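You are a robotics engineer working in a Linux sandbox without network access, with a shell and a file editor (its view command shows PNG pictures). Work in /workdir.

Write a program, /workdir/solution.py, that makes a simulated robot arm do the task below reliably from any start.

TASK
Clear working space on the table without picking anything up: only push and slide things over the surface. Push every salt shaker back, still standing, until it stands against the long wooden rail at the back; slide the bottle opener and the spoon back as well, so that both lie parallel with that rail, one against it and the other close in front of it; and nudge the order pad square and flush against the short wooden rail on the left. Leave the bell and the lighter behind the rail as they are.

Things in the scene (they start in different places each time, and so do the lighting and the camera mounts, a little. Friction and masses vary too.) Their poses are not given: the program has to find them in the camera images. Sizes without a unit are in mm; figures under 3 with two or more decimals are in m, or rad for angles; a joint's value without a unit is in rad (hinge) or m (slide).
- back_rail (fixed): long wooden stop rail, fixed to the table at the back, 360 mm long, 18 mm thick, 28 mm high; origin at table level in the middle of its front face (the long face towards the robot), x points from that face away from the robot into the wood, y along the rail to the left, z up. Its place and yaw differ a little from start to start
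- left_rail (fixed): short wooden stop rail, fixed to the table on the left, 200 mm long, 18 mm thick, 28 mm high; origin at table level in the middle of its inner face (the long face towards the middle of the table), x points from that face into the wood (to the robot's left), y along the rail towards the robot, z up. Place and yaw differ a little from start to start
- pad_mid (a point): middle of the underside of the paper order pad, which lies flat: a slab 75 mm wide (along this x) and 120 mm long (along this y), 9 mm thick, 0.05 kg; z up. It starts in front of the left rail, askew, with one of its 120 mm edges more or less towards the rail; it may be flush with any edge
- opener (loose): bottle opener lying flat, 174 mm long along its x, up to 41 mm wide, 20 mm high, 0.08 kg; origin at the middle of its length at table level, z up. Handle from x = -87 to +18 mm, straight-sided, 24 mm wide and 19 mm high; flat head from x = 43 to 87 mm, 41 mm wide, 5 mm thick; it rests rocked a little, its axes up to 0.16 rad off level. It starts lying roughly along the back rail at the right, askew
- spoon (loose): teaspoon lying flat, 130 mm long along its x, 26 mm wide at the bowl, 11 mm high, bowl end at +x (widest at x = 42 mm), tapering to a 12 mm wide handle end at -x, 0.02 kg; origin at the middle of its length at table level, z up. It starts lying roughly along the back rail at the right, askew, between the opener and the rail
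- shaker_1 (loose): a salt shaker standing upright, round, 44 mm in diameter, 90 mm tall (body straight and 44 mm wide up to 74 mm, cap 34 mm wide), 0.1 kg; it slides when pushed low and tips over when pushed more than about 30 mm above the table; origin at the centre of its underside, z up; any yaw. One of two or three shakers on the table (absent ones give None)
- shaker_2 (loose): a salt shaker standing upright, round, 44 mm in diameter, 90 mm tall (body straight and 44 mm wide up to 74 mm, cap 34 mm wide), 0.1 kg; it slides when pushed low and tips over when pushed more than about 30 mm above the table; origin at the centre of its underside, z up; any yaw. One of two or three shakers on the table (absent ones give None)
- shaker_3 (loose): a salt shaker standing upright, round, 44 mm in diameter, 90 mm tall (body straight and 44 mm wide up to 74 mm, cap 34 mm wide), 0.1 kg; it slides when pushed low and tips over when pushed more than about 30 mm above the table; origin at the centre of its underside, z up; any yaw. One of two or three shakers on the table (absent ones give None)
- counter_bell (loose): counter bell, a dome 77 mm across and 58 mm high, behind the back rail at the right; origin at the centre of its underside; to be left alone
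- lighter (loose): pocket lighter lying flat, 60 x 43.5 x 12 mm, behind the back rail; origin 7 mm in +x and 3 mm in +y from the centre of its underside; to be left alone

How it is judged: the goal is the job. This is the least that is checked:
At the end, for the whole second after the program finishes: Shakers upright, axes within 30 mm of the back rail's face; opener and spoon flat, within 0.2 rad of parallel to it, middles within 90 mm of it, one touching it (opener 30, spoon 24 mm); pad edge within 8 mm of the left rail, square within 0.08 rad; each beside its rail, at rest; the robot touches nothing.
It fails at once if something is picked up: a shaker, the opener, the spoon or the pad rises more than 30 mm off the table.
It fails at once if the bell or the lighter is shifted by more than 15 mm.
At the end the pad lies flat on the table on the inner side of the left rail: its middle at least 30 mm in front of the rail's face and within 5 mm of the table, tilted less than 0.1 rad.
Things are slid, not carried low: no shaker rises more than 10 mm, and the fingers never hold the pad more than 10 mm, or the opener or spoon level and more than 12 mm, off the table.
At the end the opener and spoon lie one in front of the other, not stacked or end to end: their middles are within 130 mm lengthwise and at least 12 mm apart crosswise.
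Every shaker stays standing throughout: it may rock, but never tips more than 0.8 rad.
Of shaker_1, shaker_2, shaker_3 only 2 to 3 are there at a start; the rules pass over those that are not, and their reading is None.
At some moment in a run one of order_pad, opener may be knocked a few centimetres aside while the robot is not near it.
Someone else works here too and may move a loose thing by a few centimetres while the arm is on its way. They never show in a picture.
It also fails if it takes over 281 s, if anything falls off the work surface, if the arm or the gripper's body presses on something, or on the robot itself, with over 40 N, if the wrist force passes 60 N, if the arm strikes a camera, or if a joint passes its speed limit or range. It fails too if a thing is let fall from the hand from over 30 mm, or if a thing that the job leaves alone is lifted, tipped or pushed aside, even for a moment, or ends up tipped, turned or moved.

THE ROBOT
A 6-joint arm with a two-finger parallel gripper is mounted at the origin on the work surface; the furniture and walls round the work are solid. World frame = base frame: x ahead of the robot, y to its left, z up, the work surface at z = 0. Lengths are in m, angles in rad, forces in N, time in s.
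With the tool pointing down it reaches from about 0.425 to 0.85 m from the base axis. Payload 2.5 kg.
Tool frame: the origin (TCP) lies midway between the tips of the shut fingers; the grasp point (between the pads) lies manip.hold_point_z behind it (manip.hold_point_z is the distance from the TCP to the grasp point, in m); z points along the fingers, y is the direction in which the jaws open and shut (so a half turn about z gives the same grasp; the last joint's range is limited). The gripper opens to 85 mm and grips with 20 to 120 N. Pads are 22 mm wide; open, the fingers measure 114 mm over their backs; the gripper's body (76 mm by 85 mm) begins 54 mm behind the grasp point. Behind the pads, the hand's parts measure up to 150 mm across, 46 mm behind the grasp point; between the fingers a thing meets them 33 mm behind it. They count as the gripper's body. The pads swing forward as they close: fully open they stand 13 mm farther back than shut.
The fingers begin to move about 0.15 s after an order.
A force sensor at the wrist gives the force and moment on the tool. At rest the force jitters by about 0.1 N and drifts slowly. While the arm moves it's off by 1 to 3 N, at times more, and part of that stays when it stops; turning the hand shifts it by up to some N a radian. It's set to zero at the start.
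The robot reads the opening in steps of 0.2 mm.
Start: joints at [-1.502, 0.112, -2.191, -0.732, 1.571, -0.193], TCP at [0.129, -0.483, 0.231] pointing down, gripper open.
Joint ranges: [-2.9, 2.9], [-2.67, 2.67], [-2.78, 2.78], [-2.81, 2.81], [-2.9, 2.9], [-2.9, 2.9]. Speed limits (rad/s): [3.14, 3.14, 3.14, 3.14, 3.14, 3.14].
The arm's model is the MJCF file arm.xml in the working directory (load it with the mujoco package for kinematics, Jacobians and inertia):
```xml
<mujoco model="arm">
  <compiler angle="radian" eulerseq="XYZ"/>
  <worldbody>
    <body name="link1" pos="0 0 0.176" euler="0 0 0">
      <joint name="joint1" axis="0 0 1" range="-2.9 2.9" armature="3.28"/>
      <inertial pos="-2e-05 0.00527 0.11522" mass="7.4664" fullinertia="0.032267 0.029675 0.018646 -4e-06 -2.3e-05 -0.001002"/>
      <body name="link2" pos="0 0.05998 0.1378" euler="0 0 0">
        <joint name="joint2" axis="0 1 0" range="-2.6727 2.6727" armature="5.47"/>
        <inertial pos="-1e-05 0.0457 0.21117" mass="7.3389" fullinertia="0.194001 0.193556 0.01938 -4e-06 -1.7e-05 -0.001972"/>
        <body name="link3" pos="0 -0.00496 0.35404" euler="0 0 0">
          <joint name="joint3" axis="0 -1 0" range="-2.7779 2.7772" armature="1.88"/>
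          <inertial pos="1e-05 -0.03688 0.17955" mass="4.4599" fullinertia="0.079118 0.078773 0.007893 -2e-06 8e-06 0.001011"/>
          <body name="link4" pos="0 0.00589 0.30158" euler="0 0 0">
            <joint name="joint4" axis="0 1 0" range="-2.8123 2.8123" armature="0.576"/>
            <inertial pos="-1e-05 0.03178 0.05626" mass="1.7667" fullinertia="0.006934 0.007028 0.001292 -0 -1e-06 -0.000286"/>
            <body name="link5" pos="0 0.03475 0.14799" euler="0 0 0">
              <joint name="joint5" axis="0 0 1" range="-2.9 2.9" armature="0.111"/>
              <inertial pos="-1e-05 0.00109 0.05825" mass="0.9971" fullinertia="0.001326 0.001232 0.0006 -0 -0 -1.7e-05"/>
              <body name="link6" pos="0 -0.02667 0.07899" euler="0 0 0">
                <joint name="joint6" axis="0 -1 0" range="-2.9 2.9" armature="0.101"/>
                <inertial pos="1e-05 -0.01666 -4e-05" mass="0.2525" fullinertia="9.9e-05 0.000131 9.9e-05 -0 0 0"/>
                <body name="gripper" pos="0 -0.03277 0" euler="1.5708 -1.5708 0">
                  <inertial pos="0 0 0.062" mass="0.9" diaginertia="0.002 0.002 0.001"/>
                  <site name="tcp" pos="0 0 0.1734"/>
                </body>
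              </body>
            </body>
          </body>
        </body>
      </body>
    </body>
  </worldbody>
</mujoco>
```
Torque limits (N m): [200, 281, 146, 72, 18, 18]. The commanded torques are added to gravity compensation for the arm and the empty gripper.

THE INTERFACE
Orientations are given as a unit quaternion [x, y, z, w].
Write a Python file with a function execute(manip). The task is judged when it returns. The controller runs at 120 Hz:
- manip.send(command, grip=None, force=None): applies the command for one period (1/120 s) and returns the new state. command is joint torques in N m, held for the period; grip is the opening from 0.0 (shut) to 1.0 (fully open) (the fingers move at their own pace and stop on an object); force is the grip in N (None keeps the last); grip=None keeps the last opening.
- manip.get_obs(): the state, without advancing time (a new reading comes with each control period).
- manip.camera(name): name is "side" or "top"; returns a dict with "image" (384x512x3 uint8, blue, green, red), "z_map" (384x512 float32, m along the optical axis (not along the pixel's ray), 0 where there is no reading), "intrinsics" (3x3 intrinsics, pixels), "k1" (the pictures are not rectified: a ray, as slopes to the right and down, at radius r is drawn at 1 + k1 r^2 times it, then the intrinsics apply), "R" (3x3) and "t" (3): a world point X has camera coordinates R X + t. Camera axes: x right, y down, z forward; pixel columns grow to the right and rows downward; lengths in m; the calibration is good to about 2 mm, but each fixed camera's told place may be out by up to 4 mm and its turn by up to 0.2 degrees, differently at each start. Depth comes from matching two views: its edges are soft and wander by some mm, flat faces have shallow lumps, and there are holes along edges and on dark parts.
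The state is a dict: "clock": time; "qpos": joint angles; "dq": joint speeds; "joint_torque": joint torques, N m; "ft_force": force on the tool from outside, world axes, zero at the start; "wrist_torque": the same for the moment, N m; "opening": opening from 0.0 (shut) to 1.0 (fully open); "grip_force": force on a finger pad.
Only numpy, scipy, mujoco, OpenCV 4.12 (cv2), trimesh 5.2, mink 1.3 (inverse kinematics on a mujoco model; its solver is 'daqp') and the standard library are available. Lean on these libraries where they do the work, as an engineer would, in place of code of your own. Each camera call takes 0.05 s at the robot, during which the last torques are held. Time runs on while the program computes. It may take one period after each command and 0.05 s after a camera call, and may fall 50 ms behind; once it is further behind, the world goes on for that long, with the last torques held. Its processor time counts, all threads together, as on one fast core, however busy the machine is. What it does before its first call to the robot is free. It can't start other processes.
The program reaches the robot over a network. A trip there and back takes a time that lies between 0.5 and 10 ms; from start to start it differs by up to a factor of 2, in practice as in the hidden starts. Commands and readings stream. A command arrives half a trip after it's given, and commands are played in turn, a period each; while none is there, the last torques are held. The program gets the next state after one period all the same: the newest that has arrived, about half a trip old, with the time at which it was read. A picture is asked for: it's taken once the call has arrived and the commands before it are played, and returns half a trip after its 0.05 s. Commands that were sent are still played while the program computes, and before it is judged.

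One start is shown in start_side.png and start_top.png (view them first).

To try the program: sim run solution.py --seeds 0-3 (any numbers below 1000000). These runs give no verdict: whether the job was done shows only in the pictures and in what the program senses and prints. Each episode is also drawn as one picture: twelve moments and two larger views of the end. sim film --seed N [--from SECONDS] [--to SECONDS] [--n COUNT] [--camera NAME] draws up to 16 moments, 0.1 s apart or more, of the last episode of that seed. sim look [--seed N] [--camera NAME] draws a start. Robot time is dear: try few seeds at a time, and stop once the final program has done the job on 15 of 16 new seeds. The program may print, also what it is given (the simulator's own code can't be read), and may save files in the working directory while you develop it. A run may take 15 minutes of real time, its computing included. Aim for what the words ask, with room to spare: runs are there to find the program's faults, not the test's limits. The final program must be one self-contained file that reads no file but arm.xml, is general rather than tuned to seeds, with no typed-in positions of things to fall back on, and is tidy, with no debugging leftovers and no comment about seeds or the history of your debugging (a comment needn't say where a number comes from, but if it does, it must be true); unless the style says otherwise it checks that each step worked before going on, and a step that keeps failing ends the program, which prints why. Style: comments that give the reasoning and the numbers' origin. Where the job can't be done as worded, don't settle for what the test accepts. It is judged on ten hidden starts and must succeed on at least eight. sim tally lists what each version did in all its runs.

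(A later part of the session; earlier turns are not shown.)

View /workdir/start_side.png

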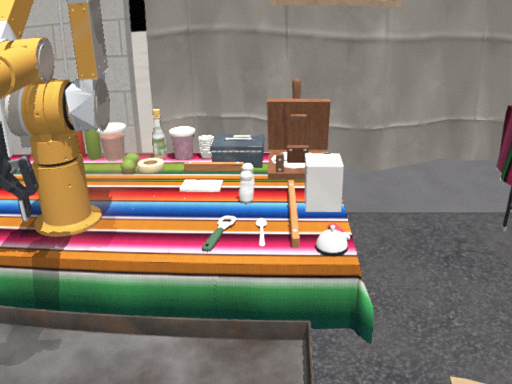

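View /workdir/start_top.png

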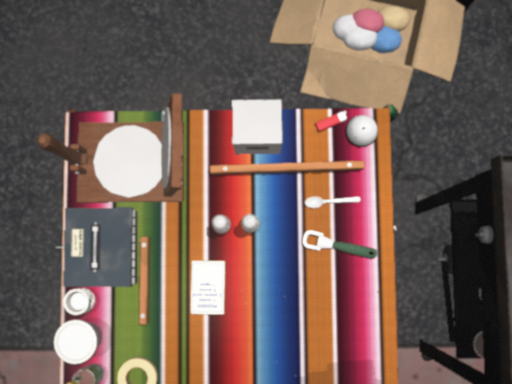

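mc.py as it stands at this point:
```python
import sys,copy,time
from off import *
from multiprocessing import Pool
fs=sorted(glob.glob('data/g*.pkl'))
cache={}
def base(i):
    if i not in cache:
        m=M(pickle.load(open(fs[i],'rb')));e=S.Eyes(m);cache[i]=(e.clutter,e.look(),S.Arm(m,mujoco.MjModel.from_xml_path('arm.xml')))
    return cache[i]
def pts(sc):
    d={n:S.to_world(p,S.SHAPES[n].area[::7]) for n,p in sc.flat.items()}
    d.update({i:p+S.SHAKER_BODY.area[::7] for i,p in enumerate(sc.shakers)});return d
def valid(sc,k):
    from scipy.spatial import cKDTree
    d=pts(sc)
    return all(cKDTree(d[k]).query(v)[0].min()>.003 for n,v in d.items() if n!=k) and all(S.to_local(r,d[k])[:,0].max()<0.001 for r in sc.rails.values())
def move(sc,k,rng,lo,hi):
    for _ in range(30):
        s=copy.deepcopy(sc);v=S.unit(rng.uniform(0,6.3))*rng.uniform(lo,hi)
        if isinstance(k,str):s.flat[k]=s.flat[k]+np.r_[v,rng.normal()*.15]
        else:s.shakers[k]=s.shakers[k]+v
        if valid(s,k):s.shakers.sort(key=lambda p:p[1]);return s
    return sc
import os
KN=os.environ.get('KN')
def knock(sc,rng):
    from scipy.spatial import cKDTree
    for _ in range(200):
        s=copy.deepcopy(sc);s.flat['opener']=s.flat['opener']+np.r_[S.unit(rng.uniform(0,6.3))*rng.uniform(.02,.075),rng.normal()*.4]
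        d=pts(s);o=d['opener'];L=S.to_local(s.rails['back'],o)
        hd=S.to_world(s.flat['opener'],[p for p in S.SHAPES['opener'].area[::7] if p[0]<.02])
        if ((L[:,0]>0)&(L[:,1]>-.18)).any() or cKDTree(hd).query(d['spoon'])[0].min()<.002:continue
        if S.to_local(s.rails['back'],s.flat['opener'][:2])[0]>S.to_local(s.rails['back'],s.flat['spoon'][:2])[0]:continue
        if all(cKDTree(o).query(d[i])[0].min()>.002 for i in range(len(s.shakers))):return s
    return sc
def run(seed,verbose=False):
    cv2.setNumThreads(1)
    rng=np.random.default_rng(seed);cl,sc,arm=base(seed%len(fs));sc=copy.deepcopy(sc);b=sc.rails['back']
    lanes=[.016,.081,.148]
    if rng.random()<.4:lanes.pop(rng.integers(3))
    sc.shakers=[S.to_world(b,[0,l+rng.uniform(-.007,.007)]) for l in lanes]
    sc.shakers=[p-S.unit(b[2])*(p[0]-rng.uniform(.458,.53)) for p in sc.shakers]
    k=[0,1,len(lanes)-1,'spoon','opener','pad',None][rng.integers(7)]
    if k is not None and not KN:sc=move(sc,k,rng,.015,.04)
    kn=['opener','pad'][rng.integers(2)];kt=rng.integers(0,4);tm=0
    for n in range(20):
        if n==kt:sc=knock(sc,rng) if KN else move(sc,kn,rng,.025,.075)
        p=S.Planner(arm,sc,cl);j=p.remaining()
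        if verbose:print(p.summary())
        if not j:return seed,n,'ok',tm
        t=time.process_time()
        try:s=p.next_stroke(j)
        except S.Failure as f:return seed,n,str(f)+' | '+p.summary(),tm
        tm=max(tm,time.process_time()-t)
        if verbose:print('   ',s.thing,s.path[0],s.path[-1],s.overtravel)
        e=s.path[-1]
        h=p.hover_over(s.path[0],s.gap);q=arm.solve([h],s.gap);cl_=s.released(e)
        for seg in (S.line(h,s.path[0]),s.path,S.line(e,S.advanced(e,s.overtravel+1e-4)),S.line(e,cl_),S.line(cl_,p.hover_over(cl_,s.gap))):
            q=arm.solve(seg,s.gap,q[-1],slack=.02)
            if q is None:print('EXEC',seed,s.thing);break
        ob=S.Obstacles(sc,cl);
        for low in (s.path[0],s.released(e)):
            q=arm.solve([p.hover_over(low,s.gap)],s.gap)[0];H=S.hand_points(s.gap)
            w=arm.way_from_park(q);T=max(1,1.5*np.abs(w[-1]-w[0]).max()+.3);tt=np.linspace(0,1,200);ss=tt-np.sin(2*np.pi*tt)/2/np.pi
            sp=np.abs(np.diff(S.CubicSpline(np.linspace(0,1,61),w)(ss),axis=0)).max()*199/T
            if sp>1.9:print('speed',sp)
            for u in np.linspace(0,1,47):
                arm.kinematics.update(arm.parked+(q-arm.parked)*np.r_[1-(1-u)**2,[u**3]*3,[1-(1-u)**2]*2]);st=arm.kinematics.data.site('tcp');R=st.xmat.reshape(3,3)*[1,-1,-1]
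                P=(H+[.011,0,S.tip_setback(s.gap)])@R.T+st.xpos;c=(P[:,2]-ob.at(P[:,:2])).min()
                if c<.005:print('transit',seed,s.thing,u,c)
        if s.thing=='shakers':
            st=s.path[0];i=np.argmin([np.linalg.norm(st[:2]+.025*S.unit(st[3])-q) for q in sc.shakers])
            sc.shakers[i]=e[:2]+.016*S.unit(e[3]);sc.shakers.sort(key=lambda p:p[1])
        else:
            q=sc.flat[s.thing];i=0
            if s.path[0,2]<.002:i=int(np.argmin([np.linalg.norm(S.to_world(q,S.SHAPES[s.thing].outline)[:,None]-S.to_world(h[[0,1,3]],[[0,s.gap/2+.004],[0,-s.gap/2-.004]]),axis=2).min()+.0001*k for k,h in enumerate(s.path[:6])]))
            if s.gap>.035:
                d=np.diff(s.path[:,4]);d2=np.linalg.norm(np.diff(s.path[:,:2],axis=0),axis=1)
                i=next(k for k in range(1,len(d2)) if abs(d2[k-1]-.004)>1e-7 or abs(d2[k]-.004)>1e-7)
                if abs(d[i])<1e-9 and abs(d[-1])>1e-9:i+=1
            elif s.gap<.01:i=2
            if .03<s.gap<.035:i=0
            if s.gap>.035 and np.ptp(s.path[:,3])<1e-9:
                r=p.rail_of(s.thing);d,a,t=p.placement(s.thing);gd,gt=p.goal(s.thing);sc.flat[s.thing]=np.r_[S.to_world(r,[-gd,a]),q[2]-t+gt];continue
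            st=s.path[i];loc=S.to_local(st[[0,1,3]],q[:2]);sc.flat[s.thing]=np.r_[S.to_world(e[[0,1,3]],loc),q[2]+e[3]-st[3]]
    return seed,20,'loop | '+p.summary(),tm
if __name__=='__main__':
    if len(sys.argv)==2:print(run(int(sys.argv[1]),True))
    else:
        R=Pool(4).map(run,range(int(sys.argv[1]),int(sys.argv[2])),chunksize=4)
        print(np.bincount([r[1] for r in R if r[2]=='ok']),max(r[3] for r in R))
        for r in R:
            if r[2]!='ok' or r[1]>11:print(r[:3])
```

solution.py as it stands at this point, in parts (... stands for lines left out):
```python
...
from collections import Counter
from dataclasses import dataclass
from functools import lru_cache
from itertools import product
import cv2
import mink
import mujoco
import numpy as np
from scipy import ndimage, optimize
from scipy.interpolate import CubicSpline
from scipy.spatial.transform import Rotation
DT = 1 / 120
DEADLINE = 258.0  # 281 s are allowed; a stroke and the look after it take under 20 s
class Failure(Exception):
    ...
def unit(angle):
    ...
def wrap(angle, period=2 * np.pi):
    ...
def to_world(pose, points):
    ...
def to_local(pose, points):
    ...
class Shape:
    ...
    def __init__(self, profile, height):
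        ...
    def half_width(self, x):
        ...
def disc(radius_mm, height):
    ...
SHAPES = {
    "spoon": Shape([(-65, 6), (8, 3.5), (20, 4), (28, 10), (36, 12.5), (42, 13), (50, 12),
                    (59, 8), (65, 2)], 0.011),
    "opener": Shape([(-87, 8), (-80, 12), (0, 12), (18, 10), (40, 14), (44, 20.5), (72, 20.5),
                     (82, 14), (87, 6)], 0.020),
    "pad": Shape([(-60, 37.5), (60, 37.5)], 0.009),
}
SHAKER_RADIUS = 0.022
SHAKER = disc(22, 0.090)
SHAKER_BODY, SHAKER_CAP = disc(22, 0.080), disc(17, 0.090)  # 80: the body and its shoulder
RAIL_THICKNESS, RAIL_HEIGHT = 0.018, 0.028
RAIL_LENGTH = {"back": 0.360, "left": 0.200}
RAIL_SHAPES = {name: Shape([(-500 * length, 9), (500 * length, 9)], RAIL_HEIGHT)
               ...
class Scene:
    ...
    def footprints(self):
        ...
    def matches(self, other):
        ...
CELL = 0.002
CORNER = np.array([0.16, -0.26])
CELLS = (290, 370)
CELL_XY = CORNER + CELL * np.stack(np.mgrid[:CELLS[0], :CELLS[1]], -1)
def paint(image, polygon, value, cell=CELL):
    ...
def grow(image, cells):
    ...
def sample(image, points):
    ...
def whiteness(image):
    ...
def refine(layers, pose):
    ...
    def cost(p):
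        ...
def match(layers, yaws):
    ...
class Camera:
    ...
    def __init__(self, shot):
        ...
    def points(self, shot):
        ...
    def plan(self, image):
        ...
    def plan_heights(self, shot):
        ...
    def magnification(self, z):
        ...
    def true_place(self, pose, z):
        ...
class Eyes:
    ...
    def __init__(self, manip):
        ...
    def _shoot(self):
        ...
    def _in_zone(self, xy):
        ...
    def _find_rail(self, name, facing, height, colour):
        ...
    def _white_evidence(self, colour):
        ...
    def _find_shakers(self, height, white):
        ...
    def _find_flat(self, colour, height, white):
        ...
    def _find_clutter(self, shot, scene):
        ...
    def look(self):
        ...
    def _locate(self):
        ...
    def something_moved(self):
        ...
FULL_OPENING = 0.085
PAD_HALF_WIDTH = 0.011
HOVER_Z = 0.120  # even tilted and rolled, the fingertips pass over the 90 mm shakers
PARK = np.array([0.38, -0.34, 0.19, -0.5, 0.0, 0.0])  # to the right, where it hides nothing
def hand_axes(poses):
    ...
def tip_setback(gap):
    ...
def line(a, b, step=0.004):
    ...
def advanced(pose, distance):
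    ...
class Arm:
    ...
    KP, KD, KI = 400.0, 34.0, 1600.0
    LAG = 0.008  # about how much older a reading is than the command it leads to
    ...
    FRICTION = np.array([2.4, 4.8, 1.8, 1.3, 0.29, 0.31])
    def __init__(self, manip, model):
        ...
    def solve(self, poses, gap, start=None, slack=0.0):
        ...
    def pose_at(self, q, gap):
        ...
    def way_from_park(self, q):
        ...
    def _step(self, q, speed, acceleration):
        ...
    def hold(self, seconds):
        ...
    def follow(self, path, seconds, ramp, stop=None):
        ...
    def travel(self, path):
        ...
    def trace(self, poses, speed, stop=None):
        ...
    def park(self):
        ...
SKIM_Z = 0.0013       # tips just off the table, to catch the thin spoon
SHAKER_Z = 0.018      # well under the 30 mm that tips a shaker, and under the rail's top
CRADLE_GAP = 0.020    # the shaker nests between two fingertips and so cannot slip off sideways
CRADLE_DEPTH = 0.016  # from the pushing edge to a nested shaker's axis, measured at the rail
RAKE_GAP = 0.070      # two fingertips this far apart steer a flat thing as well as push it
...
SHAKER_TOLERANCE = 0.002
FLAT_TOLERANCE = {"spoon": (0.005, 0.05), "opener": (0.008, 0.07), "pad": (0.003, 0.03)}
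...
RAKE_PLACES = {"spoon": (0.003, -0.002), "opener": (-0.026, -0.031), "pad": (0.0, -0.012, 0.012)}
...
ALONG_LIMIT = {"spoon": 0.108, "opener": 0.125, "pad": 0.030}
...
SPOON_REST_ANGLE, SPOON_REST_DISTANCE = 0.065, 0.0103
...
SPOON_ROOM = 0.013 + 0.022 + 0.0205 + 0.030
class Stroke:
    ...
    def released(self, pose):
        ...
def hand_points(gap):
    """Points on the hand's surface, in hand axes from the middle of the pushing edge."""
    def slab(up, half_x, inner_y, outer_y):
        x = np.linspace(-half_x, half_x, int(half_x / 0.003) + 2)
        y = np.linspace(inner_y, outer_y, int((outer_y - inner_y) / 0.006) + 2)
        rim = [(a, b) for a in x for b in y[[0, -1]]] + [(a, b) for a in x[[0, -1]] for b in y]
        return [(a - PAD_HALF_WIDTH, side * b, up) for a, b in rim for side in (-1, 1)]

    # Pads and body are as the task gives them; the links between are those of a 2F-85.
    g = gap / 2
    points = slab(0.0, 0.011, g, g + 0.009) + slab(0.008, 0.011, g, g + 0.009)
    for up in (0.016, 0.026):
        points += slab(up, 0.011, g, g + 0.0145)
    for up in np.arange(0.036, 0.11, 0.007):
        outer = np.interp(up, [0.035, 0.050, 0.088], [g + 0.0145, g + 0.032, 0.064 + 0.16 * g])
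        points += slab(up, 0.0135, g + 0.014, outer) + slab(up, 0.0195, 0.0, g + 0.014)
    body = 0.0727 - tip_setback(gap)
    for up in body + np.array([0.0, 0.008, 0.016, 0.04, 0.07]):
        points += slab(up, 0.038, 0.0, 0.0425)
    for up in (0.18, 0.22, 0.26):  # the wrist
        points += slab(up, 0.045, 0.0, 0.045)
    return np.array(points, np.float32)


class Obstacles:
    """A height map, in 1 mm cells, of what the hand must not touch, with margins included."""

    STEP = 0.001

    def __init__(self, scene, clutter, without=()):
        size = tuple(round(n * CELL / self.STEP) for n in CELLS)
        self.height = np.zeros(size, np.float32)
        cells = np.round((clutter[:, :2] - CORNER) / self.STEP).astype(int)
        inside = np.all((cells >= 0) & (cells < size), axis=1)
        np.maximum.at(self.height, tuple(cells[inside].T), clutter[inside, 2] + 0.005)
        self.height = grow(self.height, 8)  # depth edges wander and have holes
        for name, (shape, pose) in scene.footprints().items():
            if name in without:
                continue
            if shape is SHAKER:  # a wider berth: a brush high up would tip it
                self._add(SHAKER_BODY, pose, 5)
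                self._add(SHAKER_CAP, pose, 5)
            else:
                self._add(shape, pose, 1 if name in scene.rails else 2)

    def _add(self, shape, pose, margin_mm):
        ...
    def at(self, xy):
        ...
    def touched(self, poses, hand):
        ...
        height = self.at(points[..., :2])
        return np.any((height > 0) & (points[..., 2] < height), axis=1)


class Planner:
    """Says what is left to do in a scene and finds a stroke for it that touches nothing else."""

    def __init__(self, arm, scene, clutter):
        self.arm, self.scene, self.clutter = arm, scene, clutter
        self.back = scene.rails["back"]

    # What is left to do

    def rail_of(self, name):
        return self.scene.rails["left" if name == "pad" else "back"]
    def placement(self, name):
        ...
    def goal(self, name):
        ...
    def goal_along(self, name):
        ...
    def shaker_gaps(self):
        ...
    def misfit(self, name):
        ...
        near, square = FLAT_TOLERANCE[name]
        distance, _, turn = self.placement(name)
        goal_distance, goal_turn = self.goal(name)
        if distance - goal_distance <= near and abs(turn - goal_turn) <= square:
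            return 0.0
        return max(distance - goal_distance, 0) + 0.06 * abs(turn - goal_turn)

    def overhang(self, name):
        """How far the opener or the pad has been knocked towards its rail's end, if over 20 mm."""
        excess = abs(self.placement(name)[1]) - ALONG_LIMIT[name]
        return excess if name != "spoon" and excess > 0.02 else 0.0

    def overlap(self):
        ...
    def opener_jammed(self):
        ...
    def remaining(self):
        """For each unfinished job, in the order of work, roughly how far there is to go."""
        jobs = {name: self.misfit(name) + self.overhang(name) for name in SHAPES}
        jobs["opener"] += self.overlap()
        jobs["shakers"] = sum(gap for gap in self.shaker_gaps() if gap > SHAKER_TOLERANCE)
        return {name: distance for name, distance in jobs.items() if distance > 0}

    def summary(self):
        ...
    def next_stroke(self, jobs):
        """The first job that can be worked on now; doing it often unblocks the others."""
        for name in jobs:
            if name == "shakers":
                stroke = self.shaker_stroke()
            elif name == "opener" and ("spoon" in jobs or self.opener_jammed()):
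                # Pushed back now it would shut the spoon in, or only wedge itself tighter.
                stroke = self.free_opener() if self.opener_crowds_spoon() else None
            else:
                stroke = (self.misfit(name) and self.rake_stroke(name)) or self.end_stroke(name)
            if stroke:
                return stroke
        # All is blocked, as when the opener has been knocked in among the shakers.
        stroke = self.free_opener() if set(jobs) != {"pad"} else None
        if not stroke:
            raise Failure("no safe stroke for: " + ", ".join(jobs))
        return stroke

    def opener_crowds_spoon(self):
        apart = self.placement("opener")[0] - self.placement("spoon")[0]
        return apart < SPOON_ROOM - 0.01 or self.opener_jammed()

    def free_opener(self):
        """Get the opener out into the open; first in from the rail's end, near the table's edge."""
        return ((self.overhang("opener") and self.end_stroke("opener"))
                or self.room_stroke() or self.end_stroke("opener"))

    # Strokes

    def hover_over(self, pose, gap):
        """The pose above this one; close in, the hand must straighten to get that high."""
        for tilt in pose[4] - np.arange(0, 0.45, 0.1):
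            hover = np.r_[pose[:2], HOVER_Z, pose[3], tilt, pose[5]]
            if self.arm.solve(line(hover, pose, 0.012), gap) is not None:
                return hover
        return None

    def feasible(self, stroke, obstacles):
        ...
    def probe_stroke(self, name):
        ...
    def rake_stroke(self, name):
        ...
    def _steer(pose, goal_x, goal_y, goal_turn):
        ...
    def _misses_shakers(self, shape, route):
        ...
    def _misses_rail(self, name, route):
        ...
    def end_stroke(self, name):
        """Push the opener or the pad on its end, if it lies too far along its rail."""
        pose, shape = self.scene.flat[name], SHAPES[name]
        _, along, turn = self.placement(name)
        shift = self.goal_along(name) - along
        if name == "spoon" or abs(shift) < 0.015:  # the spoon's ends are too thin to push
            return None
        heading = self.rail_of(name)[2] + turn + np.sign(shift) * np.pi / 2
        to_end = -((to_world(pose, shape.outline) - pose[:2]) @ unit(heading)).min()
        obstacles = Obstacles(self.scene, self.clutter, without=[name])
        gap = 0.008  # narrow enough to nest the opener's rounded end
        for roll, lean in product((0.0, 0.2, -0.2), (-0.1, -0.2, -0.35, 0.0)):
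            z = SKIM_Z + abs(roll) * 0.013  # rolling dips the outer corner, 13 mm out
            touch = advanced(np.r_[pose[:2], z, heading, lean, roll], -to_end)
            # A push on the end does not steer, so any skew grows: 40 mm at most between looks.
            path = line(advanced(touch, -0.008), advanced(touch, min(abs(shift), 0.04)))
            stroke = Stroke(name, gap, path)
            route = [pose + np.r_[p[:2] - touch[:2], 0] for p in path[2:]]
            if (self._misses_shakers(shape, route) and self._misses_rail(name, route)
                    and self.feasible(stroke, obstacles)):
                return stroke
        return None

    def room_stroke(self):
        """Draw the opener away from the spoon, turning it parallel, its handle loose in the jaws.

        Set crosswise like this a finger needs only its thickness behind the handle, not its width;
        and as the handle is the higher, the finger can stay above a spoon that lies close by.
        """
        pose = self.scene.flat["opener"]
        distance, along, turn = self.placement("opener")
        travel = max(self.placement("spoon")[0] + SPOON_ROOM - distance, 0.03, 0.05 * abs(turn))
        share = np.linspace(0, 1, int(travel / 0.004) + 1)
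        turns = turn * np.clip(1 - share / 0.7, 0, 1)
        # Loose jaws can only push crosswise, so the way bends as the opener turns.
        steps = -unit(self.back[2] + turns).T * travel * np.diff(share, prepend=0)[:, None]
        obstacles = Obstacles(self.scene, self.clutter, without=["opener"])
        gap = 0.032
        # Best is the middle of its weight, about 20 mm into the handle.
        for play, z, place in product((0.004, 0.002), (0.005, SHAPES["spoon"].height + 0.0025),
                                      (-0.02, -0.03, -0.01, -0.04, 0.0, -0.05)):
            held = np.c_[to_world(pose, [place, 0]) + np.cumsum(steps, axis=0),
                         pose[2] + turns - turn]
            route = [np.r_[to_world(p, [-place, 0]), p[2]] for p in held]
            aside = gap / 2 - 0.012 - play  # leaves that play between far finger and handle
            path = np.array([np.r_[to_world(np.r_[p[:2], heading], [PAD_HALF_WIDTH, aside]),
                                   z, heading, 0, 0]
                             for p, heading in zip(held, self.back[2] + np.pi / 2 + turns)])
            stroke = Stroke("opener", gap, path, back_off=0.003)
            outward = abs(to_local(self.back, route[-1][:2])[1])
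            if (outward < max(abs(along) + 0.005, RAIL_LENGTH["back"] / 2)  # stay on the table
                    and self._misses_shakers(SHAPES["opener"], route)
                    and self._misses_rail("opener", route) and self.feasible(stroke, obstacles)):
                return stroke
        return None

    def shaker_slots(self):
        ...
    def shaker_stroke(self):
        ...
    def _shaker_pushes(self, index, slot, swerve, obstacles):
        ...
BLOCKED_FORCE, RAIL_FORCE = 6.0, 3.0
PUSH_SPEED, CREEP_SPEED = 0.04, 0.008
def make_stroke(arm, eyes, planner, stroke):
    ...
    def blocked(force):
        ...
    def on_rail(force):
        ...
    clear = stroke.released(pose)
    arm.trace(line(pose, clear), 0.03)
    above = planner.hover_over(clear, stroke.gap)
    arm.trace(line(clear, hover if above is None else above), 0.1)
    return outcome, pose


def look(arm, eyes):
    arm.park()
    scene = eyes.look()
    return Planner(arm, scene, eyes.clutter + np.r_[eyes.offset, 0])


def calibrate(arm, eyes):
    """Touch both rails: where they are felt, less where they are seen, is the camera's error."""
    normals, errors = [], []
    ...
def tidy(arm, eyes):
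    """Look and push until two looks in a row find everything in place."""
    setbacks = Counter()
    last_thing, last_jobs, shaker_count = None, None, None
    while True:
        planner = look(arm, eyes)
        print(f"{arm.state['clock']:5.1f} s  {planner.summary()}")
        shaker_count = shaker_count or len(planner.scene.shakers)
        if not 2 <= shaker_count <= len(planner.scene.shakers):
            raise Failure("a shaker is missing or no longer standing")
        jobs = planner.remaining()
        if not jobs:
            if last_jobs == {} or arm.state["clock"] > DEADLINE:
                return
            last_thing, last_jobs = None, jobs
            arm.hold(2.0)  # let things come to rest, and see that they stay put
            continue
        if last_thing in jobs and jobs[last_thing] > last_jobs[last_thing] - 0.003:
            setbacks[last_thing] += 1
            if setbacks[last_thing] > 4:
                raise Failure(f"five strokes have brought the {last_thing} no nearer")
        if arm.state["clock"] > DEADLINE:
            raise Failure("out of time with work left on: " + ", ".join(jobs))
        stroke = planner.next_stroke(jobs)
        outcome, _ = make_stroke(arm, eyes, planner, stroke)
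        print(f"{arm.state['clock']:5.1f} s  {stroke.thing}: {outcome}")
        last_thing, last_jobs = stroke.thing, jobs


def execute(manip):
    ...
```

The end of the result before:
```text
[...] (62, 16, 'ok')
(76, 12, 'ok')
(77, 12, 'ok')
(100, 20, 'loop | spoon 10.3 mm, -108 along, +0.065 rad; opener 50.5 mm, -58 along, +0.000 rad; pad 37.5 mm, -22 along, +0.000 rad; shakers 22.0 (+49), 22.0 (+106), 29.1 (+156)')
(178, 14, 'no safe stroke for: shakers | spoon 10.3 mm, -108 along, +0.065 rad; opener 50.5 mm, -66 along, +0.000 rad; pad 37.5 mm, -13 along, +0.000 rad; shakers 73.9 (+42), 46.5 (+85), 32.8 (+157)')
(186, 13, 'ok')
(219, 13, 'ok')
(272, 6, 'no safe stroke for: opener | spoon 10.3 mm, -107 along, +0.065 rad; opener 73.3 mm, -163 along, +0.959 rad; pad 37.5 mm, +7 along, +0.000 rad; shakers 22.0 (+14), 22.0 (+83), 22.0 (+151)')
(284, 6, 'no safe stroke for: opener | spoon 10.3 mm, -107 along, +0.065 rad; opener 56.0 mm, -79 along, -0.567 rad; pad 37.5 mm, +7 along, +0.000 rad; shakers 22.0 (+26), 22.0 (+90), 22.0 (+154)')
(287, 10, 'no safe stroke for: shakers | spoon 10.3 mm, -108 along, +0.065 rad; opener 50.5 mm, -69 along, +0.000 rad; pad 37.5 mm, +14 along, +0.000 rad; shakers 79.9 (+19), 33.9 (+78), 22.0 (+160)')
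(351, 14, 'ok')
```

```bash
cd /workdir; python - <<'E'
s=open('solution.py').read()
def rep(a,b):
    global s
    assert s.count(a)==1,(s.count(a),a); s=s.replace(a,b)
rep('''                stroke = (self.misfit(name) and self.rake_stroke(name)) or self.end_stroke(name)
''','''                stroke = self.flat_stroke(name)
''')
rep('''        stroke = self.free_opener() if set(jobs) != {"pad"} else None
''','''        stroke = self.free_opener() if set(jobs) != {"pad"} else None
        if not stroke and "spoon" not in jobs and self.misfit("opener"):
            stroke = self.rake_stroke("opener")  # it cannot finish, but takes out some of the skew
''')
rep('''    def opener_crowds_spoon(self):''','''    def flat_stroke(self, name):
        """Rake a thing back, but first push it lengthwise if steering cannot make that shift."""
        distance, along, _ = self.placement(name)
        steerable = 0.3 * (distance - self.goal(name)[0]) + 0.015
        return ((abs(self.goal_along(name) - along) > steerable and self.end_stroke(name))
                or (self.misfit(name) and self.rake_stroke(name)) or self.end_stroke(name))

    def opener_crowds_spoon(self):''')
open('solution.py','w').write(s)
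E
export OMP_NUM_THREADS=1 OPENBLAS_NUM_THREADS=1; awk 'length>100{print FILENAME":"NR}' solution.py; KN=1 python mc.py 0 400 | cut -c1-220;  python mc.py 0 200 | cut -c1-220; sim run solution.py --seeds 313-315 > a.log; cut -c1-130 a.log | grep -v " rail: "
```

```text
transit 232 shakers 0.9565217391304348 -0.04210212564463195
[ 0  0  0  0  0 43 69 80 90 62 34 11  3  2  1  0  1] 0.6627816299999978
(1, 13, 'ok')
(5, 12, 'ok')
(47, 11, 'no safe stroke for: shakers | spoon 10.3 mm, -108 along, +0.065 rad; opener 50.5 mm, -71 along, +0.000 rad; pad 37.5 mm, +14 along, +0.000 rad; shakers 67.2 (+20), 22.0 (+101), 22.0 (+158)')
(62, 16, 'ok')
(76, 12, 'ok')
(77, 12, 'ok')
(100, 20, 'loop | spoon 10.3 mm, -108 along, +0.065 rad; opener 50.5 mm, -58 along, +0.000 rad; pad 37.5 mm, -22 along, +0.000 rad; shakers 22.0 (+49), 22.0 (+106), 29.1 (+156)')
(178, 14, 'no safe stroke for: shakers | spoon 10.3 mm, -108 along, +0.065 rad; opener 50.5 mm, -66 along, +0.000 rad; pad 37.5 mm, -13 along, +0.000 rad; shakers 73.9 (+42), 46.5 (+85), 32.8 (+157)')
(186, 13, 'ok')
(287, 10, 'no safe stroke for: shakers | spoon 10.3 mm, -108 along, +0.065 rad; opener 50.5 mm, -69 along, +0.000 rad; pad 37.5 mm, +14 along, +0.000 rad; shakers 79.9 (+19), 33.9 (+78), 22.0 (+160)')
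(351, 14, 'ok')
[ 0  0  0  0  0 32 36 50 24 30 12  7  1  3  1  1  1  0  0  1] 0.8549474950000047
(26, 13, 'ok')
(55, 12, 'ok')
(63, 19, 'ok')
(76, 15, 'ok')
(86, 14, 'ok')
(89, 13, 'ok')
(137, 20, 'loop | spoon 10.3 mm, -108 along, +0.065 rad; opener 95.8 mm, -51 along, +0.000 rad; pad 37.5 mm, +5 along, +0.000 rad; shakers 29.0 (+51), 22.0 (+105), 22.0 (+155)')
(175, 16, 'ok')
(179, 13, 'ok')
seed 313: ran (111.78 s, 12.48 s of it while the program computed)
  peaks (forces smoothed over 0.04 s; joint_speed as a share of its limit): {'wrist_N': 10.76, 'joint_speed': 0.48}; upsets: ['ord
  printed:
    camera error -2.7, -5.9 mm
     33.0 s  spoon 73.1 mm, -119 along, -0.039 rad; opener 165.3 mm, -121 along, +0.133 rad; pad 116.4 mm, +42 along, -0.271 rad; 
     43.2 s  spoon: met the rail
     44.7 s  spoon 10.1 mm, -108 along, +0.069 rad; opener 165.5 mm, -121 along, +0.131 rad; pad 116.8 mm, +42 along, -0.259 rad; 
     55.1 s  opener: pushed
     56.5 s  spoon 8.2 mm, -107 along, +0.062 rad; opener 29.4 mm, -104 along, +0.126 rad; pad 117.0 mm, +42 along, -0.268 rad; sh
     64.3 s  opener: landed on something
     67.1 s  spoon 8.3 mm, -107 along, +0.060 rad; opener 29.7 mm, -104 along, +0.125 rad; pad 117.0 mm, +41 along, -0.250 rad; sh
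     74.8 s  opener: landed on something
     77.6 s  spoon 8.3 mm, -107 along, +0.063 rad; opener 29.5 mm, -104 along, +0.125 rad; pad 117.0 mm, +42 along, -0.249 rad; sh
     85.3 s  opener: landed on something
     88.1 s  spoon 8.2 mm, -107 along, +0.065 rad; opener 29.3 mm, -104 along, +0.128 rad; pad 117.0 mm, +42 along, -0.268 rad; sh
     95.8 s  opener: landed on something
     98.6 s  spoon 8.4 mm, -107 along, +0.059 rad; opener 29.7 mm, -105 along, +0.124 rad; pad 116.8 mm, +42 along, -0.263 rad; sh
    106.3 s  opener: landed on something
    109.2 s  spoon 8.3 mm, -107 along, +0.060 rad; opener 29.5 mm, -104 along, +0.124 rad; pad 116.6 mm, +42 along, -0.261 rad; sh
    stopped: five strokes have brought the opener no nearer
seed 314: ran (151.34 s, 15.75 s of it while the program computed)
  peaks (forces smoothed over 0.04 s; joint_speed as a share of its limit): {'wrist_N': 4.5, 'joint_speed': 0.55}; upsets: ['order
  printed:
    camera error +0.3, +1.9 mm
     34.2 s  spoon 78.0 mm, -112 along, -0.058 rad; opener 167.8 mm, -122 along, +0.225 rad; pad 90.8 mm, -39 along, +0.180 rad; s
     44.6 s  spoon: met the rail
     46.2 s  spoon 10.3 mm, -107 along, +0.068 rad; opener 103.6 mm, -92 along, +0.157 rad; pad 90.5 mm, -39 along, +0.181 rad; sh
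     55.1 s  opener: pushed
     56.6 s  spoon 10.3 mm, -107 along, +0.068 rad; opener 52.4 mm, -101 along, +0.032 rad; pad 90.7 mm, -39 along, +0.182 rad; sh
     67.7 s  pad: met the rail
     70.3 s  spoon 10.3 mm, -107 along, +0.068 rad; opener 52.6 mm, -101 along, +0.030 rad; pad 37.2 mm, -29 along, -0.001 rad; sh
     80.5 s  shakers: pushed
     82.5 s  spoon 10.3 mm, -107 along, +0.068 rad; opener 52.7 mm, -101 along, +0.031 rad; pad 37.2 mm, -29 along, -0.003 rad; sh
     93.3 s  shakers: pushed
     95.8 s  spoon 10.3 mm, -107 along, +0.068 rad; opener 52.4 mm, -101 along, +0.031 rad; pad 37.2 mm, -29 along, -0.004 rad; sh
    106.2 s  shakers: pushed
    108.5 s  spoon 10.3 mm, -107 along, +0.068 rad; opener 52.4 mm, -101 along, +0.030 rad; pad 37.3 mm, -29 along, -0.002 rad; sh
    118.6 s  shakers: met the rail
    120.8 s  spoon 10.3 mm, -107 along, +0.068 rad; opener 52.6 mm, -101 along, +0.030 rad; pad 37.3 mm, -29 along, -0.007 rad; sh
    130.5 s  shakers: met the rail
    132.7 s  spoon 10.3 mm, -107 along, +0.068 rad; opener 52.4 mm, -101 along, +0.033 rad; pad 37.4 mm, -29 along, -0.006 rad; sh
    142.5 s  shakers: met the rail
    144.8 s  spoon 10.3 mm, -107 along, +0.068 rad; opener 52.4 mm, -101 along, +0.030 rad; pad 37.2 mm, -30 along, -0.007 rad; sh
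    149.0 s  spoon 10.3 mm, -107 along, +0.068 rad; opener 52.4 mm, -101 along, +0.034 rad; pad 37.2 mm, -29 along, -0.003 rad; sh
    done: everything is in place
seed 315: ran (162.51 s, 15.6 s of it while the program computed)
  peaks (forces smoothed over 0.04 s; joint_speed as a share of its limit): {'wrist_N': 4.26, 'joint_speed': 0.54}; upsets: ['open
  printed:
    camera error +3.7, +2.0 mm
     27.6 s  spoon 73.7 mm, -112 along, +0.126 rad; opener 164.0 mm, -128 along, +0.165 rad; pad 129.6 mm, +21 along, +0.235 rad; 
     37.9 s  spoon: met the rail
     39.5 s  spoon 10.1 mm, -107 along, +0.066 rad; opener 164.0 mm, -129 along, +0.165 rad; pad 129.6 mm, +21 along, +0.234 rad; 
     49.7 s  opener: pushed
     51.1 s  spoon 10.1 mm, -107 along, +0.066 rad; opener 52.1 mm, -124 along, +0.025 rad; pad 130.0 mm, +21 along, +0.233 rad; s
     63.1 s  pad: met the rail
     65.8 s  spoon 10.1 mm, -107 along, +0.065 rad; opener 33.6 mm, -181 along, +0.960 rad; pad 36.9 mm, +21 along, +0.002 rad; sh
     76.9 s  shakers: met the rail
     79.2 s  spoon 10.1 mm, -107 along, +0.065 rad; opener 33.5 mm, -181 along, +0.964 rad; pad 37.1 mm, +21 along, +0.003 rad; sh
     90.5 s  shakers: met the rail
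     92.7 s  spoon 10.1 mm, -107 along, +0.065 rad; opener 33.4 mm, -181 along, +0.964 rad; pad 36.9 mm, +21 along, +0.002 rad; sh
    101.4 s  opener: pushed
    102.7 s  spoon 10.1 mm, -107 along, +0.065 rad; opener 28.9 mm, -177 along, +0.699 rad; pad 36.7 mm, +21 along, +0.005 rad; sh
    113.8 s  opener: pushed
    117.8 s  spoon 10.1 mm, -107 along, +0.065 rad; opener 57.2 mm, -148 along, +0.747 rad; pad 36.9 mm, +21 along, -0.001 rad; sh
    128.5 s  opener: pushed
    132.4 s  spoon 10.1 mm, -107 along, +0.065 rad; opener 74.4 mm, -133 along, +0.762 rad; pad 36.6 mm, +21 along, +0.007 rad; sh
    143.1 s  opener: pushed
    145.9 s  spoon 10.1 mm, -107 along, +0.065 rad; opener 90.4 mm, -134 along, -0.089 rad; pad 36.9 mm, +21 along, +0.001 rad; sh
    154.5 s  opener: pushed
    155.9 s  spoon 10.1 mm, -107 along, +0.065 rad; opener 51.7 mm, -125 along, +0.026 rad; pad 36.9 mm, +21 along, +0.004 rad; sh
    160.2 s  spoon 10.1 mm, -107 along, +0.065 rad; opener 51.8 mm, -125 along, +0.021 rad; pad 36.9 mm, +21 along, +0.001 rad; sh
    done: everything is in place
seed 313 drawn, picture: /workdir/pics/film_53_313.png
seed 314 drawn, picture: /workdir/pics/film_53_314.png
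seed 315 drawn, picture: /workdir/pics/film_53_315.png
3 run
```

```bash
cd /workdir; cat > rare.py <<'E'

_ms = make_stroke
def make_stroke(arm, eyes, p, s):
    o, pose = _ms(arm, eyes, p, s)
    if o.startswith('landed'):
        print('start', to_local(p.back, s.path[0][:2]).round(4), s.path[0].round(4), 'landed', pose.round(4), 'in opener', to_local(p.scene.flat['opener'], pose[:2]).round(4))
        arm.park(); arm.gap = .032
        for z in (.025, .02, .0135, .006):
            st = np.r_[to_world(p.back, [-.045, .03]), z, p.back[2] + np.pi / 2, 0, 0]
            up = st.copy(); up[2] = .12
            if z == .025:
                arm.travel(arm.way_from_park(arm.solve([up], .032)[0])); arm.trace(line(up, st), .07)
            else: arm.trace(line(last, st), .03)
            b = arm.hold(.3); en = st.copy(); en[:2] = to_world(p.back, [-.015, .03])
            stop, q = arm.trace(line(st, en), .008, lambda f: (b - f)[0] > 3)
            print(z, stop, 'thickness', -to_local(p.back, q[:2])[0] - .016); arm.trace(line(q, st), .04); last = st
        raise Failure('x')
    return o, pose
E
cat solution.py rare.py > dev.py; sim run dev.py --seeds 313 | tail -11 | cut -c1-250
```

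```text
     44.6 s  spoon 10.2 mm, -108 along, +0.069 rad; opener 165.4 mm, -121 along, +0.135 rad; pad 117.0 mm, +42 along, -0.268 rad; shakers 111.3 (+84), 104.4 (+151)
     55.0 s  opener: pushed
     56.4 s  spoon 8.3 mm, -108 along, +0.055 rad; opener 28.8 mm, -105 along, +0.094 rad; pad 116.6 mm, +41 along, -0.261 rad; shakers 111.3 (+84), 104.4 (+151)
    start [-0.0289 -0.104 ] [ 0.5678 -0.0486  0.0135  1.6552  0.      0.    ] landed [ 0.5682 -0.0489  0.0207  1.6552  0.      0.    ] in opener [ 0.0007 -0.0003]
    0.025 True thickness 0.006694134263112703
    0.02 True thickness 0.011993826553848529
    0.0135 True thickness 0.01362741701394745
    0.006 True thickness 0.013754898387700613
    stopped: x
seed 313 drawn, picture: /workdir/pics/film_54_313.png
1 run
```

```bash
cd /workdir; python - <<'E'
import re
s=open('solution.py').read()
def rep(a,b):
    global s
    assert s.count(a)==1,(s.count(a),a); s=s.replace(a,b)
rep('''    # Pads and body are as the task gives them; the links between are those of a 2F-85.
    g = gap / 2
    points = slab(0.0, 0.011, g, g + 0.009) + slab(0.008, 0.011, g, g + 0.009)
    for up in (0.016, 0.026):
        points += slab(up, 0.011, g, g + 0.0145)
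''','''    # Pads and body are as the task gives them, and the links between are those of a 2F-85. The
    # fingertips' taper was measured by touching a rail with their backs.
    g = gap / 2
    points = []
    for up, thickness in ((0.0, 0.006), (0.004, 0.009), (0.008, 0.012), (0.012, 0.0145),
                          (0.018, 0.0145), (0.026, 0.0145)):
        points += slab(up, 0.011, g, g + thickness)
''')
rep("def __init__(self, scene, clutter, without=()):","def __init__(self, scene, clutter, without, extra_mm):")
rep("            if name in without:\n","            if name == without:\n")
rep('''                self._add(SHAKER_BODY, pose, 5)
                self._add(SHAKER_CAP, pose, 5)
''','''                self._add(SHAKER_BODY, pose, 5 + extra_mm)
                self._add(SHAKER_CAP, pose, 5 + extra_mm)
''')
rep("self._add(shape, pose, 1 if name in scene.rails else 2)","self._add(shape, pose, 2 + extra_mm)")
s=re.sub(r'Obstacles\(self\.scene, self\.clutter, without=\[(.*?)\]\)',r'self.obstacles(without=\1)',s)
rep('''    def __init__(self, arm, scene, clutter):
        self.arm, self.scene, self.clutter = arm, scene, clutter
''','''    def __init__(self, arm, scene, clutter, extra_mm=0):
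        self.arm, self.scene, self.clutter, self.extra_mm = arm, scene, clutter, extra_mm
''')
rep('''    def hover_over(self''','''    def obstacles(self, without):
        return Obstacles(self.scene, self.clutter, without, self.extra_mm)

    def hover_over(self''')
rep('''        # Best is the middle of its weight, about 20 mm into the handle.
        for play, z, place in product((0.004, 0.002), (0.005, SHAPES["spoon"].height + 0.0025),
                                      (-0.02, -0.03, -0.01, -0.04, 0.0, -0.05)):
''','''        over_spoon = SHAPES["spoon"].height + 0.0025
        # Rolled towards the robot, the far finger's back leans clear of the rail. The best place
        # is the middle of the opener's weight, about 20 mm into the handle.
        for play, (far_z, roll), place in product(
                (0.004, 0.002), ((0.005, 0.0), (over_spoon, -0.3), (over_spoon, 0.0)),
                (-0.02, -0.03, -0.01, -0.04, 0.0, -0.05)):
''')
rep('''            aside = gap / 2 - 0.012 - play  # leaves that play between far finger and handle
''','''            aside = gap / 2 * np.cos(roll) - 0.012 - play  # the play is at the far fingertip
''')
rep("z, heading, 0, 0]\n","far_z + gap / 2 * np.sin(roll), heading, 0, roll]\n")
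rep("z = SKIM_Z + abs(roll) * 0.013  # rolling dips the outer corner, 13 mm out","z = SKIM_Z + abs(roll) * (gap / 2 + 0.008)  # rolling dips a fingertip's outer corner")
rep('''def look(arm, eyes):
    arm.park()
    scene = eyes.look()
    return Planner(arm, scene, eyes.clutter + np.r_[eyes.offset, 0])''','''def look(arm, eyes, extra_mm=0):
    arm.park()
    return Planner(arm, eyes.look(), eyes.clutter + np.r_[eyes.offset, 0], extra_mm)''')
rep('''    last_thing, last_jobs, shaker_count = None, None, None
    while True:
        planner = look(arm, eyes)
''','''    last_thing, last_jobs, shaker_count, extra_mm = None, None, None, 0
    while True:
        planner = look(arm, eyes, extra_mm)
''')
rep('''        last_thing, last_jobs = stroke.thing, jobs
''','''        last_thing, last_jobs = stroke.thing, jobs
        # After a finger has come down on something, wider margins force a different stroke.
        extra_mm = extra_mm + 1 if outcome == "landed on something" else 0
''')
open('solution.py','w').write(s)
m=open('mc.py').read()
m=m.replace("S.Obstacles(sc,cl)","S.Obstacles(sc,cl,None,0)")
open('mc.py','w').write(m)
E
export OMP_NUM_THREADS=1 OPENBLAS_NUM_THREADS=1; awk 'length>100{print FILENAME":"NR}' solution.py; KN=1 python mc.py 0 400 | cut -c1-220 | grep -v "'ok'"; python mc.py 137 | cut -c1-180 | tail -22; python - <<'E'
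from mc import *
for i in range(0,12,3):
  cl,sc,arm=base(i);b=sc.rails['back']
  for sp,op in (((75.8,-111,.038),(100.3,-91,.055)),((8.3,-107,.06),(29,-104,.1)),((8.6,-108,.034),(27,-104,.024))):
    s=copy.deepcopy(sc)
    for n,v in(('spoon',sp),('opener',op)):s.flat[n]=np.r_[S.to_world(b,[-v[0]/1e3,v[1]/1e3]),b[2]+np.pi/2+v[2]]
    p=S.Planner(arm,s,cl);k=p.next_stroke(p.remaining());print(k.thing,k.gap,k.path[0],k.path[-1])
E
```

```text
transit 232 shakers 0.9565217391304348 -0.04210145363968512
[ 0  0  0  0  0 43 68 82 85 63 33 12  5  1  2  1] 0.6049896609999905
(47, 11, 'no safe stroke for: shakers | spoon 10.3 mm, -108 along, +0.065 rad; opener 50.5 mm, -71 along, +0.000 rad; pad 37.5 mm, +14 along, +0.000 rad; shakers 67.2 (+20), 22.0 (+101), 22.0 (+158)')
(100, 20, 'loop | spoon 10.3 mm, -108 along, +0.065 rad; opener 95.8 mm, -58 along, +0.000 rad; pad 37.5 mm, -22 along, +0.000 rad; shakers 25.3 (+48), 22.0 (+106), 29.1 (+156)')
(112, 9, 'no safe stroke for: opener | spoon 10.3 mm, -108 along, +0.065 rad; opener 23.0 mm, -126 along, -0.044 rad; pad 37.5 mm, -22 along, +0.000 rad; shakers 22.0 (+16), 22.0 (+80)')
(178, 12, 'no safe stroke for: shakers | spoon 10.3 mm, -108 along, +0.065 rad; opener 50.5 mm, -66 along, +0.000 rad; pad 37.5 mm, -13 along, +0.000 rad; shakers 77.3 (+40), 53.8 (+84), 41.9 (+156)')
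(287, 10, 'no safe stroke for: shakers | spoon 10.3 mm, -108 along, +0.065 rad; opener 50.5 mm, -69 along, +0.000 rad; pad 37.5 mm, +14 along, +0.000 rad; shakers 79.9 (+19), 33.9 (+78), 22.0 (+160)')
spoon 10.3 mm, -108 along, +0.065 rad; opener 50.5 mm, -51 along, +0.000 rad; pad 37.5 mm, +5 along, +0.000 rad; shakers 108.4 (+13), 84.8 (+92), 104.3 (+150)
    shakers [ 0.474  0.208  0.018  0.077  0.42  -0.35 ] [ 0.534  0.213  0.018  0.077  0.42  -0.35 ] 0.0
spoon 10.3 mm, -108 along, +0.065 rad; opener 50.5 mm, -51 along, +0.000 rad; pad 37.5 mm, +5 along, +0.000 rad; shakers 108.4 (+13), 84.8 (+92), 53.7 (+155)
    shakers [ 0.493  0.147  0.018  0.199  0.42  -0.18 ] [ 0.542  0.157  0.018  0.199  0.42  -0.18 ] 0.0
spoon 10.3 mm, -108 along, +0.065 rad; opener 50.5 mm, -51 along, +0.000 rad; pad 37.5 mm, +5 along, +0.000 rad; shakers 108.4 (+13), 44.6 (+101), 53.7 (+155)
    shakers [0.469 0.063 0.018 0.421 0.42  0.   ] [0.495 0.075 0.018 0.421 0.42  0.   ] 0.0
spoon 10.3 mm, -108 along, +0.065 rad; opener 50.5 mm, -51 along, +0.000 rad; pad 37.5 mm, +5 along, +0.000 rad; shakers 91.1 (+21), 44.6 (+101), 53.7 (+155)
    shakers [0.525 0.212 0.018 0.077 0.42  0.   ] [0.545 0.214 0.018 0.077 0.42  0.   ] 0.0
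spoon 10.3 mm, -108 along, +0.065 rad; opener 50.5 mm, -51 along, +0.000 rad; pad 37.5 mm, +5 along, +0.000 rad; shakers 91.1 (+21), 44.6 (+101), 42.4 (+156)
    shakers [ 0.533  0.155  0.018  0.199  0.42  -0.35 ] [ 0.549  0.158  0.018  0.199  0.42  -0.35 ] 0.0
spoon 10.3 mm, -108 along, +0.065 rad; opener 50.5 mm, -51 along, +0.000 rad; pad 37.5 mm, +5 along, +0.000 rad; shakers 91.1 (+21), 37.7 (+102), 42.4 (+156)
    shakers [ 0.537  0.207  0.018  0.327  0.42  -0.35 ] [ 0.552  0.212  0.018  0.327  0.42  -0.35 ] 0.0
spoon 10.3 mm, -108 along, +0.065 rad; opener 50.5 mm, -51 along, +0.000 rad; pad 37.5 mm, +5 along, +0.000 rad; shakers 91.1 (+21), 37.7 (+102), 36.4 (+158)
    shakers [ 0.543  0.224  0.018 -0.282  0.42   0.35 ] [ 0.558  0.219  0.018 -0.282  0.42   0.35 ] 0.0
spoon 10.3 mm, -108 along, +0.065 rad; opener 50.5 mm, -51 along, +0.000 rad; pad 37.5 mm, +5 along, +0.000 rad; shakers 91.1 (+21), 37.7 (+102), 29.7 (+156)
    shakers [ 0.54   0.156  0.018  0.199  0.42  -0.35 ] [ 0.561  0.161  0.018  0.199  0.42  -0.35 ] 0.0
spoon 10.3 mm, -108 along, +0.065 rad; opener 50.5 mm, -51 along, +0.000 rad; pad 37.5 mm, +5 along, +0.000 rad; shakers 91.1 (+21), 25.5 (+105), 29.7 (+156)
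    shakers [0.5   0.058 0.018 1.177 0.42  0.   ] [0.51  0.084 0.018 1.177 0.42  0.   ] 0.0
spoon 10.3 mm, -108 along, +0.065 rad; opener 50.5 mm, -51 along, +0.000 rad; pad 37.5 mm, +5 along, +0.000 rad; shakers 84.2 (+39), 25.5 (+105), 29.7 (+156)
    shakers [0.494 0.087 0.018 0.467 0.42  0.   ] [0.508 0.095 0.018 0.467 0.42  0.   ] 0.0
spoon 10.3 mm, -108 along, +0.065 rad; opener 50.5 mm, -51 along, +0.000 rad; pad 37.5 mm, +5 along, +0.000 rad; shakers 78.1 (+42), 25.5 (+105), 29.7 (+156)
(137, 14, 'no safe stroke for: shakers | spoon 10.3 mm, -108 along, +0.065 rad; opener 50.5 mm, -51 along, +0.000 rad; pad 37.5 mm, +5 along, +0.000 rad; shakers 78.1 (+42), 25.5 (
opener 0.032 [ 0.489 -0.052  0.009  1.635  0.    -0.3  ] [ 0.428 -0.053  0.009  1.58   0.    -0.3  ]
opener 0.032 [ 0.558 -0.044  0.009  1.68   0.    -0.3  ] [ 0.495 -0.047  0.009  1.58   0.    -0.3  ]
opener 0.032 [ 0.56  -0.064  0.009  1.604  0.    -0.3  ] [ 0.493 -0.065  0.009  1.58   0.    -0.3  ]
opener 0.032 [ 0.491 -0.042  0.009  1.584  0.    -0.3  ] [ 0.43  -0.04   0.009  1.529  0.    -0.3  ]
opener 0.032 [ 0.561 -0.038  0.009  1.629  0.    -0.3  ] [ 0.497 -0.037  0.009  1.529  0.    -0.3  ]
opener 0.032 [ 0.561 -0.058  0.009  1.553  0.    -0.3  ] [ 0.494 -0.055  0.009  1.529  0.    -0.3  ]
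opener 0.032 [ 0.498 -0.045  0.009  1.612  0.    -0.3  ] [ 0.438 -0.046  0.009  1.557  0.    -0.3  ]
opener 0.032 [ 0.568 -0.039  0.009  1.657  0.    -0.3  ] [ 0.504 -0.041  0.009  1.557  0.    -0.3  ]
opener 0.032 [ 0.569 -0.06   0.009  1.581  0.    -0.3  ] [ 0.502 -0.059  0.009  1.557  0.    -0.3  ]
opener 0.032 [ 0.491 -0.05   0.009  1.628  0.    -0.3  ] [ 0.43  -0.051  0.009  1.573  0.    -0.3  ]
opener 0.032 [ 0.561 -0.043  0.009  1.673  0.    -0.3  ] [ 0.497 -0.045  0.009  1.573  0.    -0.3  ]
opener 0.032 [ 0.562 -0.063  0.009  1.597  0.    -0.3  ] [ 0.495 -0.063  0.009  1.573  0.    -0.3  ]
```

```bash
cd /workdir; python - <<'E'
s=open('solution.py').read()
def rep(a,b):
    global s
    assert s.count(a)==1,(s.count(a),a); s=s.replace(a,b)
rep('''        """How far the opener or the pad has been knocked towards its rail's end, if over 20 mm."""
        excess = abs(self.placement(name)[1]) - ALONG_LIMIT[name]
''','''        """How far the opener or the pad lies out of place along its rail, if over 20 mm."""
        excess = abs(self.placement(name)[1] - self.goal_along(name))
''')
s=s.replace("self.overhang(","self.astray(").replace("def overhang(","def astray(")
open('solution.py','w').write(s)
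E
export OMP_NUM_THREADS=1 OPENBLAS_NUM_THREADS=1; KN=1 python mc.py 0 400 | cut -c1-220 | grep -v "'ok'"; python mc.py 0 200 | cut -c1-220 | grep -v "'ok'";  sim run solution.py --seeds 313 > a.log; cut -c1-130 a.log | grep -v " rail: "
```

```text
transit 232 shakers 0.9565217391304348 -0.04210145363968512
[ 0  0  0  0  0 43 68 82 84 62 33 13  7  1  1  1] 0.6761001599999901
(47, 11, 'no safe stroke for: opener, shakers | spoon 10.3 mm, -108 along, +0.065 rad; opener 50.5 mm, -71 along, +0.000 rad; pad 37.5 mm, +14 along, +0.000 rad; shakers 67.2 (+20), 22.0 (+101), 22.0 (+158)')
(100, 20, 'loop | spoon 10.3 mm, -108 along, +0.065 rad; opener 95.8 mm, -58 along, +0.000 rad; pad 37.5 mm, -22 along, +0.000 rad; shakers 25.3 (+48), 22.0 (+106), 29.1 (+156)')
(112, 9, 'no safe stroke for: opener | spoon 10.3 mm, -108 along, +0.065 rad; opener 23.0 mm, -126 along, -0.044 rad; pad 37.5 mm, -22 along, +0.000 rad; shakers 22.0 (+16), 22.0 (+80)')
(178, 12, 'no safe stroke for: shakers | spoon 10.3 mm, -108 along, +0.065 rad; opener 50.5 mm, -66 along, +0.000 rad; pad 37.5 mm, -13 along, +0.000 rad; shakers 77.3 (+40), 53.8 (+84), 41.9 (+156)')
(287, 10, 'no safe stroke for: opener, shakers | spoon 10.3 mm, -108 along, +0.065 rad; opener 50.5 mm, -69 along, +0.000 rad; pad 37.5 mm, +14 along, +0.000 rad; shakers 79.9 (+19), 33.9 (+78), 22.0 (+160)')
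[ 0  0  0  0  0 31 37 49 22 33 12  8  0  3  2  1  0  0  0  1] 0.9703382609999949
(137, 14, 'no safe stroke for: opener, shakers | spoon 10.3 mm, -108 along, +0.065 rad; opener 50.5 mm, -51 along, +0.000 rad; pad 37.5 mm, +5 along, +0.000 rad; shakers 78.1 (+42), 25.5 (+105), 29.7 (+156)')
seed 313: ran (129.86 s, 13.24 s of it while the program computed)
  peaks (forces smoothed over 0.04 s; joint_speed as a share of its limit): {'wrist_N': 3.98, 'joint_speed': 0.55}; upsets: ['orde
  printed:
    camera error -2.6, -5.9 mm
     33.4 s  spoon 73.1 mm, -119 along, -0.039 rad; opener 165.4 mm, -121 along, +0.133 rad; pad 116.7 mm, +41 along, -0.276 rad; 
     43.8 s  spoon: met the rail
     45.3 s  spoon 10.1 mm, -108 along, +0.069 rad; opener 165.3 mm, -121 along, +0.133 rad; pad 116.9 mm, +42 along, -0.264 rad; 
     55.4 s  opener: pushed
     56.8 s  spoon 8.3 mm, -107 along, +0.061 rad; opener 29.5 mm, -105 along, +0.123 rad; pad 117.0 mm, +41 along, -0.262 rad; sh
     67.0 s  opener: pushed
     69.7 s  spoon 10.2 mm, -106 along, +0.067 rad; opener 90.4 mm, -114 along, +0.500 rad; pad 116.4 mm, +42 along, -0.268 rad; s
     78.9 s  opener: pushed
     80.3 s  spoon 10.2 mm, -106 along, +0.067 rad; opener 52.5 mm, -111 along, +0.037 rad; pad 116.4 mm, +42 along, -0.268 rad; s
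     92.3 s  pad: met the rail
     95.0 s  spoon 10.2 mm, -106 along, +0.066 rad; opener 52.5 mm, -111 along, +0.035 rad; pad 36.8 mm, +30 along, +0.004 rad; sh
    107.3 s  shakers: met the rail
    109.7 s  spoon 10.2 mm, -106 along, +0.066 rad; opener 52.7 mm, -111 along, +0.033 rad; pad 36.9 mm, +30 along, +0.001 rad; sh
    121.3 s  shakers: met the rail
    123.6 s  spoon 10.2 mm, -106 along, +0.066 rad; opener 52.5 mm, -111 along, +0.035 rad; pad 36.5 mm, +30 along, -0.002 rad; sh
    127.7 s  spoon 10.2 mm, -106 along, +0.066 rad; opener 52.5 mm, -111 along, +0.034 rad; pad 36.9 mm, +30 along, -0.008 rad; sh
    done: everything is in place
seed 313 drawn, picture: /workdir/pics/film_55_313.png
1 run
```

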